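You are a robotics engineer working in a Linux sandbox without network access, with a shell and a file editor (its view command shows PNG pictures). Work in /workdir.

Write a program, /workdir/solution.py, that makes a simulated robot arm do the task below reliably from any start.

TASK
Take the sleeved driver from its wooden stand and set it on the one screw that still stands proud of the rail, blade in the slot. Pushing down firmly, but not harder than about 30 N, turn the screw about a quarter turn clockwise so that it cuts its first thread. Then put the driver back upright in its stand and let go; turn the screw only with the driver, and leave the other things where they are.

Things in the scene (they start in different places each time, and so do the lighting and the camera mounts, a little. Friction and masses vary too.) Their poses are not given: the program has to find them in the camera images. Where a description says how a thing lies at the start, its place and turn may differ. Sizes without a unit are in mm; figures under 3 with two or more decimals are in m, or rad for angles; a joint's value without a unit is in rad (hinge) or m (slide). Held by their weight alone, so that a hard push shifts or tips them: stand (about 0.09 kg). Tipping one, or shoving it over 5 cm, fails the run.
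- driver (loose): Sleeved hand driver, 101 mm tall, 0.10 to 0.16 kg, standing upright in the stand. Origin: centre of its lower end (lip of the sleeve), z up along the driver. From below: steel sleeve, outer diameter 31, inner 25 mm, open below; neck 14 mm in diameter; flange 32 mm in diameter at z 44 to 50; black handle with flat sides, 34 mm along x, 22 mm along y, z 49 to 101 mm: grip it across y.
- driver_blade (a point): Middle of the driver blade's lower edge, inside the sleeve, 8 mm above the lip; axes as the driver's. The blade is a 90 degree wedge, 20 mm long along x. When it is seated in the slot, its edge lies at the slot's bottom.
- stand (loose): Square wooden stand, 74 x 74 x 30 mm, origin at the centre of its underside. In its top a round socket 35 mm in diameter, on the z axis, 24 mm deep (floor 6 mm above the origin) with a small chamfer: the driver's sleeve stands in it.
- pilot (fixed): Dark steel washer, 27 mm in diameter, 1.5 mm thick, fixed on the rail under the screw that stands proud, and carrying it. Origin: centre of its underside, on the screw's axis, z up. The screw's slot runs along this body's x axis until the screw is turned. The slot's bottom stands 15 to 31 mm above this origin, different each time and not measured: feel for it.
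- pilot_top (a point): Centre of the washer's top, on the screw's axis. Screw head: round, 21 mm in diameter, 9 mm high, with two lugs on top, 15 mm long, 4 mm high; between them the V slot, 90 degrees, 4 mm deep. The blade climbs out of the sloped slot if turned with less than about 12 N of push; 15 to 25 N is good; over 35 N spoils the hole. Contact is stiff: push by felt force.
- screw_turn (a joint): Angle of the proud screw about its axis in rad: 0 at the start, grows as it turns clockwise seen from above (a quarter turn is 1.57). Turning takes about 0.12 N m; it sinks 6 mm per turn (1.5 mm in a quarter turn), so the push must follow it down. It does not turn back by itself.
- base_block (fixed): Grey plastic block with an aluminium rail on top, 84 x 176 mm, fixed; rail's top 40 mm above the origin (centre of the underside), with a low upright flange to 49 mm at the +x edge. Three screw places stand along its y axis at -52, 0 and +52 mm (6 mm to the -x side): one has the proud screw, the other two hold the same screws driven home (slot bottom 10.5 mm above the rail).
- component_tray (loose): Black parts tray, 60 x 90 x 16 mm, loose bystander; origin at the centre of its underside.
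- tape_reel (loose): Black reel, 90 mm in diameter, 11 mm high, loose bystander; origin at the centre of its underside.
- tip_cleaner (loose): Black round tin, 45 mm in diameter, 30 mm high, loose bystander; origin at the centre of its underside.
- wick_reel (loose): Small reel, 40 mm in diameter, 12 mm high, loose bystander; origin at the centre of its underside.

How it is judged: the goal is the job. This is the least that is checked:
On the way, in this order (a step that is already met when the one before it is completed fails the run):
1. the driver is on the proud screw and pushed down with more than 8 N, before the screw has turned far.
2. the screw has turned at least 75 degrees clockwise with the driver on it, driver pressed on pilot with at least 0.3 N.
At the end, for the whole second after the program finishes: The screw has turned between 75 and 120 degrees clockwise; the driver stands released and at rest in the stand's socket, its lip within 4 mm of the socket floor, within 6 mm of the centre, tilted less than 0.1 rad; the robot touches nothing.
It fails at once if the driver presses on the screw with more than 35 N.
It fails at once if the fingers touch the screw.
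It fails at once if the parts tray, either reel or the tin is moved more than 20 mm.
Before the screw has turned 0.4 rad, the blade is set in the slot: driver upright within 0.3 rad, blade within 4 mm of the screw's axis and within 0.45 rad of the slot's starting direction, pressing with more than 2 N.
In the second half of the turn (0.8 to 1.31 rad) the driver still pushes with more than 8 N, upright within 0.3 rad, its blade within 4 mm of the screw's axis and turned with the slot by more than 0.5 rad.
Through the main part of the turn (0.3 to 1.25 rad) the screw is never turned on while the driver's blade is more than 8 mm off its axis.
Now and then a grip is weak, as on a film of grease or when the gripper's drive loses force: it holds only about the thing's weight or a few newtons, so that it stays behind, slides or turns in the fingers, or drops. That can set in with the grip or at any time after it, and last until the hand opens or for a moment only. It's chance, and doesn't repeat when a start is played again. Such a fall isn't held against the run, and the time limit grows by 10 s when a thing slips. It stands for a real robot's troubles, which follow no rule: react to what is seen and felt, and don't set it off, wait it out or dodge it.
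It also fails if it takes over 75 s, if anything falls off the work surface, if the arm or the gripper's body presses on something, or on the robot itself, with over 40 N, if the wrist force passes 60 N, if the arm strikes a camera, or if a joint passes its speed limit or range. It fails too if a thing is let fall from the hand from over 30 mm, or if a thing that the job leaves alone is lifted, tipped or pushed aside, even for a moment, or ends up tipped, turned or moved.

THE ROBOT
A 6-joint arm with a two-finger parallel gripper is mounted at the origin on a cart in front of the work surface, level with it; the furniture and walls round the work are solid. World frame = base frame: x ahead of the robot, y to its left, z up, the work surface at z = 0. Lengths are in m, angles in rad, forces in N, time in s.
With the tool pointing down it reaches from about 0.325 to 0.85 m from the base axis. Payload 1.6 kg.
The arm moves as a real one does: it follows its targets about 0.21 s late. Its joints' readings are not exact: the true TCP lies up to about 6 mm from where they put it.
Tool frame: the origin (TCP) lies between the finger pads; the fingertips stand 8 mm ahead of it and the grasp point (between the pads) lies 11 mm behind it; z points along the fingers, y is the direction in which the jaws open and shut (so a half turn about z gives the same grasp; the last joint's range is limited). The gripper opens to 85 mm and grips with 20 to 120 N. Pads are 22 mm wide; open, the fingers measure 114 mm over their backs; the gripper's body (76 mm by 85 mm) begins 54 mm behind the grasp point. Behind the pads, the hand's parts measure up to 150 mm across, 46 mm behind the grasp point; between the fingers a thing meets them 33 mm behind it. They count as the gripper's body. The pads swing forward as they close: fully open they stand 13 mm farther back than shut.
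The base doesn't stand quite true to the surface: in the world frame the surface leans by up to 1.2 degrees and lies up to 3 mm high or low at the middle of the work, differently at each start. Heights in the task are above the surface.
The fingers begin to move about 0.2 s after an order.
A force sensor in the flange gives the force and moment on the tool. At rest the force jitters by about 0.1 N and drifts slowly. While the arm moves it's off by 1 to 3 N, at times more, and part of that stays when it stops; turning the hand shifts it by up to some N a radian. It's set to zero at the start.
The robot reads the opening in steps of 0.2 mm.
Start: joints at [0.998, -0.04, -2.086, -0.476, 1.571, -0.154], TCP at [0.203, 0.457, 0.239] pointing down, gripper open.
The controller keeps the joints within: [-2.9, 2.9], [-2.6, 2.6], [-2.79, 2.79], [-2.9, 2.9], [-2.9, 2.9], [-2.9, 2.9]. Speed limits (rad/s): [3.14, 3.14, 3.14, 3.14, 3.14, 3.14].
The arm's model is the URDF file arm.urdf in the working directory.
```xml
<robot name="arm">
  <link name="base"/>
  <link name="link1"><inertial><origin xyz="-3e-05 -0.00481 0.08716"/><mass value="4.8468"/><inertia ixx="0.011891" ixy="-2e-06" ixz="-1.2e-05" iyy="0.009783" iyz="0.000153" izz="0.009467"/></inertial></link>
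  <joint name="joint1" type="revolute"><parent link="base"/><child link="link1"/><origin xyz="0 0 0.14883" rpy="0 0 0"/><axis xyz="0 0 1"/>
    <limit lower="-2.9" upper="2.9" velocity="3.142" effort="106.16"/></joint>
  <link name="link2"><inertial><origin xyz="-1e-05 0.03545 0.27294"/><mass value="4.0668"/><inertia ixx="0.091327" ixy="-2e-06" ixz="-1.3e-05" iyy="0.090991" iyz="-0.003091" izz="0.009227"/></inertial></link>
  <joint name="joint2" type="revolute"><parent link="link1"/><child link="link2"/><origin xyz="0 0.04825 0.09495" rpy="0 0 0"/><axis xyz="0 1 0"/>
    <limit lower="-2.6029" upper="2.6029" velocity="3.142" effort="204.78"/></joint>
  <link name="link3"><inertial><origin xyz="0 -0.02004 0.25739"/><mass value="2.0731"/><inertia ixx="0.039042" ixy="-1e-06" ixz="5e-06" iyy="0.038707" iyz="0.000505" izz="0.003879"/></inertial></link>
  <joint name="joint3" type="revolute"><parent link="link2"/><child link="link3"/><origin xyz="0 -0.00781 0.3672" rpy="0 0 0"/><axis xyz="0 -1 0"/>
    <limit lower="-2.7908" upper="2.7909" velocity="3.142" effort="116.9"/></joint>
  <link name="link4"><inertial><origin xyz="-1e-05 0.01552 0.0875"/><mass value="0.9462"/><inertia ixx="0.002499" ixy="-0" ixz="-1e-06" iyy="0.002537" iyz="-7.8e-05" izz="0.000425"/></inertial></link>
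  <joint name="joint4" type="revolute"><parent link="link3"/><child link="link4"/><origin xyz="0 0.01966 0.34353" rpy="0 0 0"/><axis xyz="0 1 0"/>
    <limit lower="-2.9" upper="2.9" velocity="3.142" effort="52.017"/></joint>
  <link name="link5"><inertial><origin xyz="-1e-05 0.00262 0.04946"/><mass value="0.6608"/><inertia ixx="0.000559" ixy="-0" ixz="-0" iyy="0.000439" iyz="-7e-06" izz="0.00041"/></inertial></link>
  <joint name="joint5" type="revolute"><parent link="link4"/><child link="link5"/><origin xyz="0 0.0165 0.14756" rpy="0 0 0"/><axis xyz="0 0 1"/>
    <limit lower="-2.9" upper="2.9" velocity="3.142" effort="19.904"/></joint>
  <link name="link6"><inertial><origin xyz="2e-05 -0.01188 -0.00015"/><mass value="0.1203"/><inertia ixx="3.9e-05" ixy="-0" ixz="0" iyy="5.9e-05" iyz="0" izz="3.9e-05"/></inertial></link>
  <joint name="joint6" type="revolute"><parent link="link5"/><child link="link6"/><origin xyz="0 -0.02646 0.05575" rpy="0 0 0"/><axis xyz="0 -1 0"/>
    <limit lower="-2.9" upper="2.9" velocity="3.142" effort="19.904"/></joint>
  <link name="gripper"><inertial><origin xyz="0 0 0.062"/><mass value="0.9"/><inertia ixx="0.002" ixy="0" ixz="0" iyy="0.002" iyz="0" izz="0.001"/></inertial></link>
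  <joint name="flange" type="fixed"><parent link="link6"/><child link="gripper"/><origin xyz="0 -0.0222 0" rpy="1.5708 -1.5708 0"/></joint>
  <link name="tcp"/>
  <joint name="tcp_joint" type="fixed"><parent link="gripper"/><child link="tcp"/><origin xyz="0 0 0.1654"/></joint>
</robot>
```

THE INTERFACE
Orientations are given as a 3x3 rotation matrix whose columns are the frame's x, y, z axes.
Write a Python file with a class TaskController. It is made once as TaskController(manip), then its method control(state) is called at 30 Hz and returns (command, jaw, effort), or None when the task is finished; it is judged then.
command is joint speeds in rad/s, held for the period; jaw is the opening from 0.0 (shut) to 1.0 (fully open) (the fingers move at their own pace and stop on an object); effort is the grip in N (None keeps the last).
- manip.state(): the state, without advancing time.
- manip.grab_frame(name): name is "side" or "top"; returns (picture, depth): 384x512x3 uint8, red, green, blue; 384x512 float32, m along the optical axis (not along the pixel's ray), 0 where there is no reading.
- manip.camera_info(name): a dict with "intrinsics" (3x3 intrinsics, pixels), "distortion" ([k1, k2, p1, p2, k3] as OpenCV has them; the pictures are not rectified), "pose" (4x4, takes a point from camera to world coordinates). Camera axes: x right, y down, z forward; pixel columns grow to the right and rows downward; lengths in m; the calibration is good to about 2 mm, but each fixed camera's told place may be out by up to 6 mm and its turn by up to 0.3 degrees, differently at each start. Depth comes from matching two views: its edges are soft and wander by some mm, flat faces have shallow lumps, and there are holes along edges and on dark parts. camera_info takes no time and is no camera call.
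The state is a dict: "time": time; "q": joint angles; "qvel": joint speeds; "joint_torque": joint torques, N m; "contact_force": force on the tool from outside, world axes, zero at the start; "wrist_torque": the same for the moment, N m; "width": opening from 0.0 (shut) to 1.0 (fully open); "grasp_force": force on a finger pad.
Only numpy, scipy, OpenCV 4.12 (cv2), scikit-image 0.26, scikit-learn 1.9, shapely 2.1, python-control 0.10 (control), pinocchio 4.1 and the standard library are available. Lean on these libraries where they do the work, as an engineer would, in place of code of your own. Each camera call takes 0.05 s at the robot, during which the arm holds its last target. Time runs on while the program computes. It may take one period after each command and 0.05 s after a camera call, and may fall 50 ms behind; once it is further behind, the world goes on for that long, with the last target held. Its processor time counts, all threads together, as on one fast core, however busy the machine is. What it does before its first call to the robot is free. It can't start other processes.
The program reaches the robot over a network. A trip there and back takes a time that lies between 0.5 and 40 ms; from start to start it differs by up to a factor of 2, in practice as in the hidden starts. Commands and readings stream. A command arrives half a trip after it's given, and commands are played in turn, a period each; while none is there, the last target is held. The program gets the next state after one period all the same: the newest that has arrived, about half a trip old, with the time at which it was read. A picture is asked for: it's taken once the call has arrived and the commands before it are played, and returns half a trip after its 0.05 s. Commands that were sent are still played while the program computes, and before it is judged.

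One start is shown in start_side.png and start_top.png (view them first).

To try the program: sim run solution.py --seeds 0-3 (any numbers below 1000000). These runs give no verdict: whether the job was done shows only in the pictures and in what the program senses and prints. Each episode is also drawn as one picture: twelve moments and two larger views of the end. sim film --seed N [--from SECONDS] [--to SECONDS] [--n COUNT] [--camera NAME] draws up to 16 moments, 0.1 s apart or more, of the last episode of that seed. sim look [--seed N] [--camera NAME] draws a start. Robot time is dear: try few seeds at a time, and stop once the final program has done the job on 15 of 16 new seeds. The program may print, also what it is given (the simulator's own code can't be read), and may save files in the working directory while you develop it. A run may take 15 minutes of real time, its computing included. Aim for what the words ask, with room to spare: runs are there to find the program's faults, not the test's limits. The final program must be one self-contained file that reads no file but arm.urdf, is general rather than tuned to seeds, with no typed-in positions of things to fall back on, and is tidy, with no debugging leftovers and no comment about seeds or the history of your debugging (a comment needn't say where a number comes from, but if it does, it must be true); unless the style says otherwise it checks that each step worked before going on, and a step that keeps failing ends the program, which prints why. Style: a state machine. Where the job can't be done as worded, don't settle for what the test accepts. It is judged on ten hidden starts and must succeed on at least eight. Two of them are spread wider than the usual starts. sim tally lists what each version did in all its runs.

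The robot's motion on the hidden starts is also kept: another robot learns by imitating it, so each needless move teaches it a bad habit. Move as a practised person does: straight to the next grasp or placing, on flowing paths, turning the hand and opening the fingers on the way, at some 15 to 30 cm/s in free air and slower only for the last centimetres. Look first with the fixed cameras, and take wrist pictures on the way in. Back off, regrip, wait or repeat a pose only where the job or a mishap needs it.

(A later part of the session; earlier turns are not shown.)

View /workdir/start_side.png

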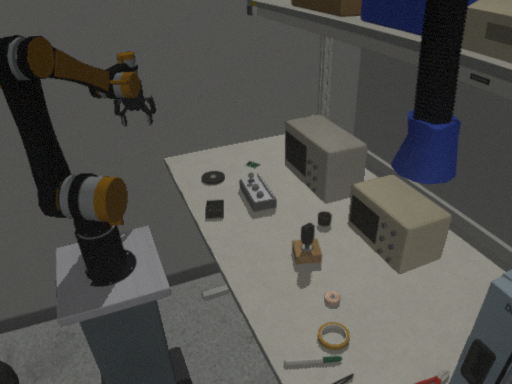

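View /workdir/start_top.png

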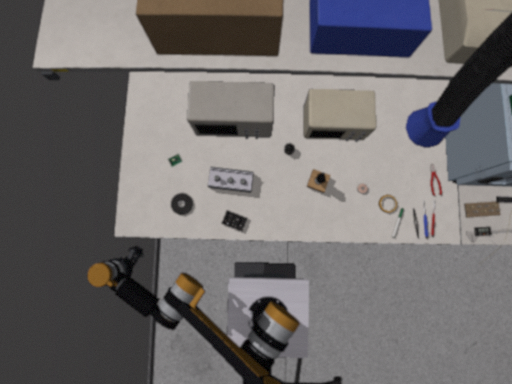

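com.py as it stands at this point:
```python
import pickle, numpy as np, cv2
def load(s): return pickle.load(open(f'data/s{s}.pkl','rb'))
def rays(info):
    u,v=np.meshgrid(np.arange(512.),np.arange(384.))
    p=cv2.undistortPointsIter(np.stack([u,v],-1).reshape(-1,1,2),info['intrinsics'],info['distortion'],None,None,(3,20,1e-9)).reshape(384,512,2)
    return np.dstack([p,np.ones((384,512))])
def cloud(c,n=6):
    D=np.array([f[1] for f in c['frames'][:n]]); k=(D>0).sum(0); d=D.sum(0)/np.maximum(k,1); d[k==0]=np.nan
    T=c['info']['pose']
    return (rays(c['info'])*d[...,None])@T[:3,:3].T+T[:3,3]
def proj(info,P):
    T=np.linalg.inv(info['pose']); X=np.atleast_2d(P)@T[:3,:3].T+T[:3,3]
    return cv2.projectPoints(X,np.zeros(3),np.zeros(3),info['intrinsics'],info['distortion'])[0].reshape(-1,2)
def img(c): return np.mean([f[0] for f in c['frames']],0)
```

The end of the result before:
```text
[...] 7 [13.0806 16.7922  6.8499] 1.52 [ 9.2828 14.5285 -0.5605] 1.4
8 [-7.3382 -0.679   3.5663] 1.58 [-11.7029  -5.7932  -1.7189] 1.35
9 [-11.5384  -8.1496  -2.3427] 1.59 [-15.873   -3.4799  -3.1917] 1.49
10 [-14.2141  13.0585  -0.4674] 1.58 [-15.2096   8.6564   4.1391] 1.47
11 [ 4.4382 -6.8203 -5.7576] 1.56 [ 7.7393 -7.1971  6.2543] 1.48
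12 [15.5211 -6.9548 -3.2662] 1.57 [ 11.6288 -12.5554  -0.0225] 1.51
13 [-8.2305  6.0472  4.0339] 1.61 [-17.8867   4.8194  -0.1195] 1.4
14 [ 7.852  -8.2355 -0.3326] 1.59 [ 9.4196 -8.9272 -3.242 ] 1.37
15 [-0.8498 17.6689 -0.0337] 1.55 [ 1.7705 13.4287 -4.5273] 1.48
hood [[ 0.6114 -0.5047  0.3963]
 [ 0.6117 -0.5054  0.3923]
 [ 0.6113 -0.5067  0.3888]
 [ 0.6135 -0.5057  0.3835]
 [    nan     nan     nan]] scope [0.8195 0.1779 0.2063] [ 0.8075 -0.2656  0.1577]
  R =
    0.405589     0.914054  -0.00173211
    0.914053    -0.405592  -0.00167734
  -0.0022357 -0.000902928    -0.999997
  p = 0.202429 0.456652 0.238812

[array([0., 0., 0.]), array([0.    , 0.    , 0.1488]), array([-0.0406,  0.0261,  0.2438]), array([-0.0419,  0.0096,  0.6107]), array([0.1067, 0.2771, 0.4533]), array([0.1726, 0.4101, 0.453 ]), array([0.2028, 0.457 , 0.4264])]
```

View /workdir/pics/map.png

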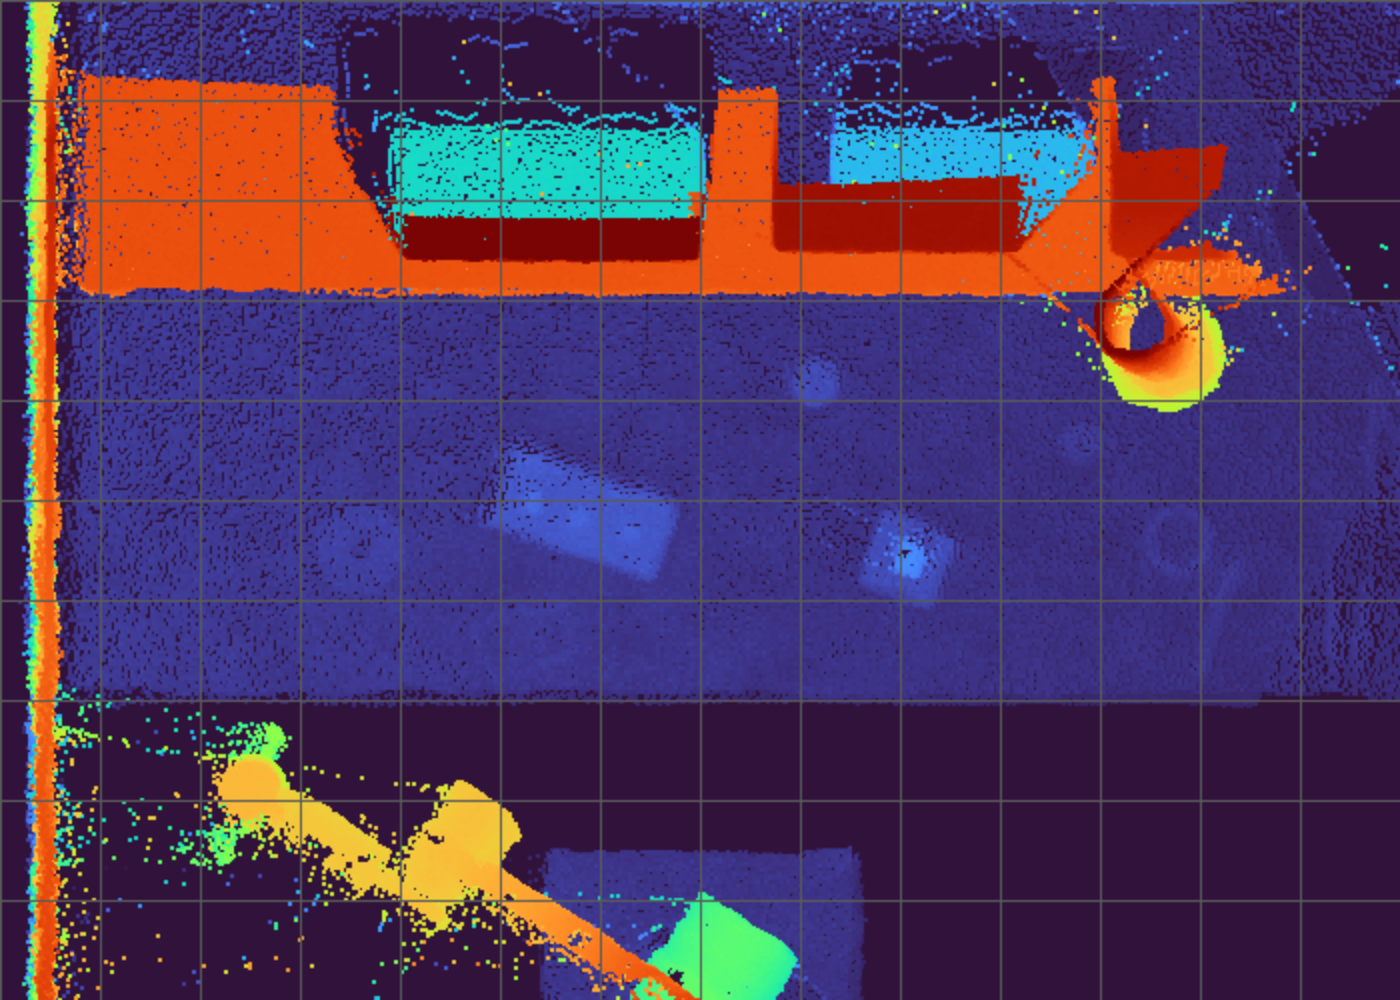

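```bash
cd /workdir; cat > p_head.py <<'E'
"""Take the sleeved driver from its stand, turn the proud screw a quarter turn, put it back."""
import cv2
import numpy as np
import pinocchio as pin
from scipy import ndimage, optimize, special

cv2.setNumThreads(1)

DT = 1 / 30
MM = 1e-3


class Failure(Exception):
    """A step cannot be completed; the message says why."""


def rot_z(angle):
    c, s = np.cos(angle), np.sin(angle)
    return np.array([[c, -s, 0.0], [s, c, 0.0], [0.0, 0.0, 1.0]])


def wrap_half(angle):
    """The angle modulo a half turn, in [-pi/2, pi/2)."""
    return (angle + np.pi / 2) % np.pi - np.pi / 2


def frame_on(normal):
    """Rotation that tilts the z axis onto the normal."""
    return pin.Quaternion.FromTwoVectors(np.array([0.0, 0.0, 1.0]), normal).matrix()

E
cat > p_vis.py <<'E'

# ---------------------------------------------------------------- vision

class View:
    """A fixed camera. Its points are given in the frame of the work surface as it sees it."""

    def __init__(self, manip, name):
        self.manip, self.name = manip, name
        info = manip.camera_info(name)
        self.K, self.distortion = info["intrinsics"], info["distortion"]
        self.pose = np.array(info["pose"])
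        self.surface = np.eye(4)
        grid = np.stack(np.meshgrid(np.arange(512.0), np.arange(384.0)), -1)
        flat = cv2.undistortPoints(grid.reshape(-1, 1, 2), self.K, self.distortion)
        self.rays = np.dstack([flat.reshape(384, 512, 2), np.ones((384, 512))])

    def grab(self, count):
        """Take pictures and keep their mean colours and points (NaN without a reading)."""
        frames = [self.manip.grab_frame(self.name) for _ in range(count)]
        self.image = np.mean([f[0] for f in frames], 0, dtype=np.float32)
        depths = np.array([f[1] for f in frames])
        seen = (depths > 0).sum(0)
        self.depth = np.where(seen > 0, depths.sum(0) / np.maximum(seen, 1), np.nan)
        self.update_points()

    def update_points(self):
        self.points = (self.rays * self.depth[..., None]) @ self.pose[:3, :3].T + self.pose[:3, 3]

    def level(self):
        """Fit the work surface within the arm's reach and move into its frame."""
        p = self.points[::2, ::2].reshape(-1, 3)
        p = p[within_reach(p) & (np.abs(p[:, 2]) < 0.03)]
        if len(p) < 500:
            raise Failure(f"the {self.name} camera does not see the work surface")
        basis, keep = np.c_[p[:, :2], np.ones(len(p))], slice(None)
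        for band in (0.012, 0.008, 0.005, 0.004, 0.004):
            plane = np.linalg.lstsq(basis[keep], p[keep, 2], rcond=None)[0]
            keep = np.abs(basis @ plane - p[:, 2]) < band
        self.surface[:3, :3] = frame_on(np.array([-plane[0], -plane[1], 1.0]))
        self.surface[2, 3] = plane[2]
        self.pose = np.linalg.inv(self.surface) @ self.pose
        self.update_points()

    def project(self, points):
        p = (points - self.pose[:3, 3]) @ self.pose[:3, :3]
        return cv2.projectPoints(p, np.zeros(3), np.zeros(3), self.K, self.distortion)[0][:, 0]


def within_reach(p):
    return (p[..., 0] > 0.25) & (np.hypot(p[..., 0], p[..., 1]) < 0.85) & (np.abs(p[..., 1]) < 0.55)


def rectangle(half_x, half_y, z, x=0.0):
    """Corners of a level rectangle; sizes in mm, result in m."""
    return np.array([[x + i * half_x, j * half_y, z] for i, j in ((1, -1), (1, 1), (-1, 1), (-1, -1))]) * MM


def circle(radius, z):
    """Points round a level circle; sizes in mm, result in m."""
    a = np.arange(16) * np.pi / 8
    return np.c_[1.013 * radius * np.cos(a), 1.013 * radius * np.sin(a), np.full(16, z)] * MM


def cylinder(radius, low, high):
    return np.vstack([circle(radius, low), circle(radius, high)])


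def box_faces(half_x, half_y, low, high, eye, x=0.0):
    """The sides of a box that face the eye, then its top."""
    bottom, top = rectangle(half_x, half_y, low, x), rectangle(half_x, half_y, high, x)
    faces = []
    for i in range(4):
        pair = [i, (i + 1) % 4]
        middle = top[pair].mean(0)
        if (middle - top.mean(0)) @ (eye - middle) > 0:
            faces.append(np.vstack([bottom[pair], top[pair]]))
    return faces + [top]


def placed(parts, x, y, yaw, z=0.0):
    return [part @ rot_z(yaw).T + (x, y, z) for part in parts]


class Sketch:
    """Compares a picture with convex parts painted back to front, each in its best-fitting colour."""

    BLUR = 0.45

    def __init__(self, view, parts, margin=3, background=None):
        self.view = view
        mask = np.zeros((384, 512), np.uint8)
        for part in parts:
            cv2.fillConvexPoly(mask, cv2.convexHull(np.round(view.project(part)).astype(np.int32)), 1)
        rows, columns = np.nonzero(ndimage.binary_dilation(mask, iterations=margin))
        self.pixels = np.c_[columns, rows].astype(np.float32)
        self.scale = np.percentile(view.image[rows, columns], 90)
        self.colours = view.image[rows, columns] / self.scale
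        self.background = None if background is None else background[rows, columns] / self.scale
        self.weights = np.ones((len(rows), 1))

    def coverage(self, outline):
        hull = cv2.convexHull(outline.astype(np.float32))[:, 0]
        edge = np.roll(hull, -1, 0) - hull
        inward = np.c_[-edge[:, 1], edge[:, 0]] / (np.hypot(*edge.T)[:, None] + 1e-9)
        inside = (inward @ self.pixels.T - (inward * hull).sum(1)[:, None]).min(0)
        return special.expit(inside / self.BLUR)

    def difference(self, parts):
        outlines = np.split(self.view.project(np.vstack(parts)), np.cumsum([len(p) for p in parts])[:-1])
        free, shares = np.ones(len(self.pixels)), []
        for outline in outlines[::-1]:
            cover = self.coverage(outline)
            shares.append(free * cover)
            free = free * (1 - cover)
        target = self.colours
        if self.background is None:
            shares.append(free)
        else:
            target = target - free[:, None] * self.background
        shares = np.array(shares).T
        weighted = (shares * self.weights ** 2).T
        paint = np.linalg.solve(weighted @ shares + 1e-3 * np.eye(shares.shape[1]), weighted @ target)
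        return target - shares @ paint

    def fit(self, model, start, steps, rounds=8):
        """Gauss-Newton on the model's parameters, discounting shadows and clutter; gives them and the misfit."""
        params, steps = np.array(start, float), np.array(steps)
        for count in range(rounds):
            error = self.difference(model(params))
            spread = max(0.3 * 0.6 ** count, 0.08)
            self.weights = 1 / np.sqrt(1 + (error ** 2).mean(1, keepdims=True) / spread ** 2)
            error = (self.difference(model(params)) * self.weights).ravel()
            slopes = np.array([(self.difference(model(params + d)) * self.weights).ravel() - error
                               for d in np.diag(steps)]).T
            change = -np.linalg.solve(slopes.T @ slopes + 1e-5 * np.eye(len(steps)), slopes.T @ error)
            params += np.clip(change, -10, 10) * steps
            if count > 2 and np.abs(change).max() < 0.2:
                break
        return params, np.sqrt(np.mean(error ** 2))


def blobs(view, low, high):
    """Connected groups of points between two heights, within the arm's reach."""
    p = view.points
    labels, _ = ndimage.label(within_reach(p) & (p[..., 2] > low) & (p[..., 2] < high))
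    groups = [p[box][labels[box] == i + 1] for i, box in enumerate(ndimage.find_objects(labels))]
    return [g for g in groups if len(g) >= 15]


def footprint(points):
    """Centre, short side, long side and direction of the short side of the points' outline."""
    centre, (a, b), degrees = cv2.minAreaRect((points[:, :2] / MM).astype(np.float32))
    yaw = np.radians(degrees) + (np.pi / 2 if a > b else 0.0)
    return np.array(centre) * MM, min(a, b) * MM, max(a, b) * MM, wrap_half(yaw)


def heights_near(view, xy, radius):
    p = view.points[within_reach(view.points)]
    return p[(np.hypot(*(p[:, :2] - xy).T) < radius) & (p[:, 2] < 0.13), 2]

E
cat > p_obj.py <<'E'

DRIVER = [cylinder(15.5, 0, 26), circle(15.5, 26), cylinder(7, 26, 44), cylinder(16, 44, 50),
          np.vstack([rectangle(15, 10, 50), rectangle(17, 11, 62), rectangle(17, 11, 94), rectangle(16, 10, 101)])]
SOCKET_FLOOR = 6 * MM
RAIL = 40 * MM
SCREW_PLACES = np.array([[-6, -52, 0], [-6, 0, 0], [-6, 52, 0]]) * MM


def eye_in(view, x, y, yaw):
    return (view.pose[:3, 3] - (x, y, 0)) @ rot_z(yaw)


def fit_driver(view, xy, stand_yaw, yaws):
    """Fit the driver in its stand; gives (x, y, stand's yaw, handle's yaw)."""
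    stand = box_faces(37, 37, 0, 30, eye_in(view, *xy, stand_yaw)) + [circle(17.5, 30)]
    showing = [cylinder(15.5, 24, 26)] + DRIVER[1:]

    def model(p):
        return placed(stand, p[0], p[1], p[2]) + placed(showing, p[0], p[1], p[3], SOCKET_FLOOR)

    sketch = Sketch(view, model([*xy, stand_yaw, 0.0]))
    steps = [0.3 * MM, 0.3 * MM, 0.01, 0.03]
    rough, _ = sketch.fit(model, [*xy, stand_yaw, yaws[0]], steps, rounds=3)
    yaw = min(yaws, key=lambda a: np.sum((sketch.difference(model([*rough[:3], a])) * sketch.weights) ** 2))
    return sketch.fit(model, [*rough[:3], yaw], steps) + (sketch, model)


def fit_block(view, xy, yaw, proud, height):
    """Fit the block and its screws; gives (x, y, yaw, height of the proud screw's head top)."""
    eye = eye_in(view, *xy, yaw)
    body = box_faces(42, 88, 0, 37, eye) + [rectangle(36, 86, 40)] + box_faces(1.5, 86, 40, 49, eye, 34.5)
    order = np.argsort(-np.linalg.norm(SCREW_PLACES - eye, axis=1))

    def model(p):
        parts = list(body)
        for i in order:
            top = p[3] / MM if i == proud else 50.5
            screw = [cylinder(13.5, 40, 41.5), cylinder(5, 41.5, top - 9), cylinder(10.5, top - 9, top), cylinder(9, top, top + 2)]
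            parts += [part + SCREW_PLACES[i] for part in screw if i == proud or part is not screw[1]]
        return placed(parts, *p[:3])

    start = [*xy, yaw, height]
    sketch = Sketch(view, model(start))
    return sketch.fit(model, start, [0.3 * MM, 0.3 * MM, 0.004, 0.3 * MM]) + (sketch, model)


def find_stand(view):
    """Rough centre and yaw of the stand: the small square thing that carries something tall."""
    for points in blobs(view, 0.02, 0.125):
        base = points[points[:, 2] < 0.04]
        if len(base) > 40 and np.sum(points[:, 2] > 0.085) > 8:
            centre, short, long, yaw = footprint(base)
            if short > 0.055 and long < 0.095:
                return centre, yaw
    raise Failure("the driver in its stand is not to be seen")


def find_block(view):
    """Rough centre and yaw of the block."""
    for points in blobs(view, 0.033, 0.085):
        centre, short, long, yaw = footprint(points)
        if abs(short - 0.082) < 0.016 and abs(long - 0.174) < 0.016 and abs(np.median(points[:, 2]) - RAIL) < 0.008:
            return centre, yaw
    raise Failure("the block is not to be seen")
E
cat > t1.py <<'E'
import time,sys
exec(open('p_head.py').read()+open('p_vis.py').read()+open('p_obj.py').read())
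from com import load
np.set_printoptions(precision=1,suppress=True,linewidth=170)
class M:
    def __init__(s,d): s.d=d; s.k=0
    def camera_info(s,n): return s.d[n]['info']
    def grab_frame(s,n): s.k+=1; return s.d[n]['frames'][s.k%6]
def show(sk,model,p):
    e=sk.difference(model(p)); px=sk.pixels.astype(int); c=px.mean(0).astype(int); out=[]
    for val in (sk.colours,sk.colours-e,0.5+e*1.5):
        I=np.zeros((384,512,3)); I[px[:,1],px[:,0]]=val
        out.append(cv2.resize(np.clip(I[c[1]-30:c[1]+30,c[0]-32:c[0]+32,::-1]*230,0,255).astype(np.uint8),None,fx=5,fy=5,interpolation=0))
    return np.hstack(out)
if __name__=='__main__':
  RS=[];RB=[]
  for s in range(16):
    m=M(load(s)); top,side=View(m,'top'),View(m,'side'); t=time.process_time()
    for v in(top,side): v.grab(3); v.level()
    t1=time.process_time()
    c,y=find_stand(top); a=fit_driver(top,c,y,np.arange(12)*np.pi/12); b=fit_driver(side,a[0][:2],a[0][2],np.arange(12)*np.pi/12)
    t2=time.process_time()
    c,y=find_block(top)
    hs=[np.percentile(heights_near(top,c+(rot_z(y)@p)[:2],.014),85) for p in SCREW_PLACES]; k=int(np.argmax(hs))
    A=fit_block(top,c,y,k,hs[k]); B=fit_block(side,A[0][:2]+b[0][:2]-a[0][:2],A[0][2],k,hs[k])
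    print(s,'drv',a[0][:2]*1e3,(b[0]-a[0])[:2]*1e3,np.degrees(wrap_half(np.r_[a[0][2:],b[0][2:]])),'blk',(B[0]-A[0])[:2]*1e3,np.degrees([A[0][2],B[0][2]]),np.array(hs)*1e3,np.array([A[0][3],B[0][3]])*1e3,np.array([a[1],b[1],A[1],B[1]])*100,np.diff([t,t1,t2,time.process_time()]))
    RS.append(np.hstack([show(x[2],x[3],x[0]) for x in(a,b)]));RB.append(np.hstack([show(x[2],x[3],x[0]) for x in(A,B)]))
  cv2.imwrite('pics/fs.png',np.vstack(RS[:6]));cv2.imwrite('pics/fb.png',np.vstack(RB[:6]))
E
OMP_NUM_THREADS=1 python3 t1.py
```

View /workdir/pics/fs.png

View /workdir/pics/fb.png

```text
0 drv [ 442.3 -206.3] [-4.9 -1.3] [-22.  -17.  -21.3 -20.8] blk [-5.1  1.9] [-19.5 -19.3] [50.2 49.4 59.7] [54.1 62.8] [2.9 3.5 3.  3.4] [0.1 0.3 0.6]
1 drv [ 556. -279.] [  8.4 -13. ] [-1.1 12.6 -1.7 27.9] blk [ 8.9 -9.9] [18.  17.7] [50.9 59.2 49.3] [59.8 59.5] [3.8 3.5 3.3 3.4] [0.1 0.4 0.4]
2 drv [ 526.1 -329.6] [-1.4  2.8] [ 1.1 45.4  1.4 39.3] blk [-2.3  1.2] [-16.3 -16.4] [65.2 48.2 49.1] [57.1 67.7] [4.  4.6 3.3 4.1] [0.1 0.3 0.4]
3 drv [ 459.  -171.4] [3.6 6.2] [ 27.3  42.   27.3 -26.8] blk [5.8 8.2] [3.2 2.6] [65.5 52.1 49.1] [48.8 64.7] [2.7 3.7 2.6 3.8] [0.1 0.2 0.5]
4 drv [ 492.4 -139.6] [ 6.  -3.4] [25.6 39.1 25.8 43.8] blk [4.8 0.1] [-17.1 -17. ] [50.1 67.1 52.1] [60.7 70.8] [2.9 3.  3.  3.6] [0.  0.2 0.5]
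5 drv [ 550.1 -334.2] [ 0.4 -2.7] [77.  18.1 76.9 28.1] blk [-0.3  1.9] [-8.9 -8.6] [51.2 51.7 61. ] [59.6 59.5] [3.9 3.4 2.9 3.8] [0.  0.2 0.4]
6 drv [ 510.  -171.7] [4.6 6.3] [ 68.4 -17.6  67.9 -20.9] blk [6.7 8.9] [-4.9 -5.4] [59.9 50.8 50.2] [65.  55.9] [2.8 3.4 2.7 3.9] [0.  0.2 0.4]
7 drv [ 599.1 -254.1] [-2.3  2.5] [ 7.2 15.   6.3 26.3] blk [-2.4  6.8] [-10.9 -11.1] [64.3 49.4 51.5] [59.  64.5] [3.5 2.8 3.  3.6] [0.1 0.2 0.4]
8 drv [ 528.7 -269.8] [ 2.  -7.3] [ 69.6 -24.   69.6 -26. ] blk [ 2.8 -5.9] [11.6 11.1] [62.1 51.4 50.2] [61.5 65.3] [3.3 3.  2.6 3.4] [0.  0.2 0.4]
9 drv [ 533.2 -260.8] [-8.7  6.2] [-73.5  -3.8 -73.3 -28. ] blk [-12.2   3.6] [11.2 11. ] [50.6 50.4 64. ] [61.8 66.9] [4.2 3.7 3.5 3.7] [0.1 0.3 0.5]
10 drv [ 547.8 -220.3] [-1.1  2.4] [ 79.8 -16.2  79.  -22.1] blk [-0.6  5.1] [-14.3 -14.1] [53.6 50.8 49.8] [50.8 54.5] [3.4 2.9 2.6 3.2] [0.  0.2 0.4]
11 drv [ 517.2 -138. ] [ 5.3 -4.3] [  5.3  -1.4   1.8 -10.7] blk [ 4.7 -4.8] [-18.8 -19.1] [51.1 66.2 51.2] [63.1 71.4] [4.9 4.5 4.3 4.4] [0.  0.3 0.5]
12 drv [ 551.  -249.5] [-3.4  2.3] [25.6 39.4 26.1 57. ] blk [-5.2  3.5] [-13.1 -12.8] [47.8 66.8 49. ] [62.6 69.6] [3.4 3.5 2.8 4. ] [0.1 0.2 0.5]
13 drv [ 591.2 -240.4] [-4.9 -1.3] [-62.3  22.2 -62.3  31.4] blk [-3.5  2. ] [ -9.8 -10. ] [48.4 48.8 63.3] [61.8 65.8] [3.1 3.4 3.  3.9] [0.  0.2 0.5]
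14 drv [ 550.5 -179.8] [-0.8 -7.4] [-86.1   1.1 -87.  -19.5] blk [-0.2 -4.6] [14.7 14.3] [67.6 50.3 49.1] [67.9 69.7] [3.7 3.4 2.9 3.5] [0.1 0.2 0.4]
15 drv [ 647.6 -260. ] [-1.1 -5. ] [88.1 -7.2 87.8 20.7] blk [ 0.4 -2.9] [-18.3 -18.7] [52.1 52.7 63.9] [56.5 63.6] [3.5 3.8 2.8 3.9] [0.1 0.2 0.4]
```

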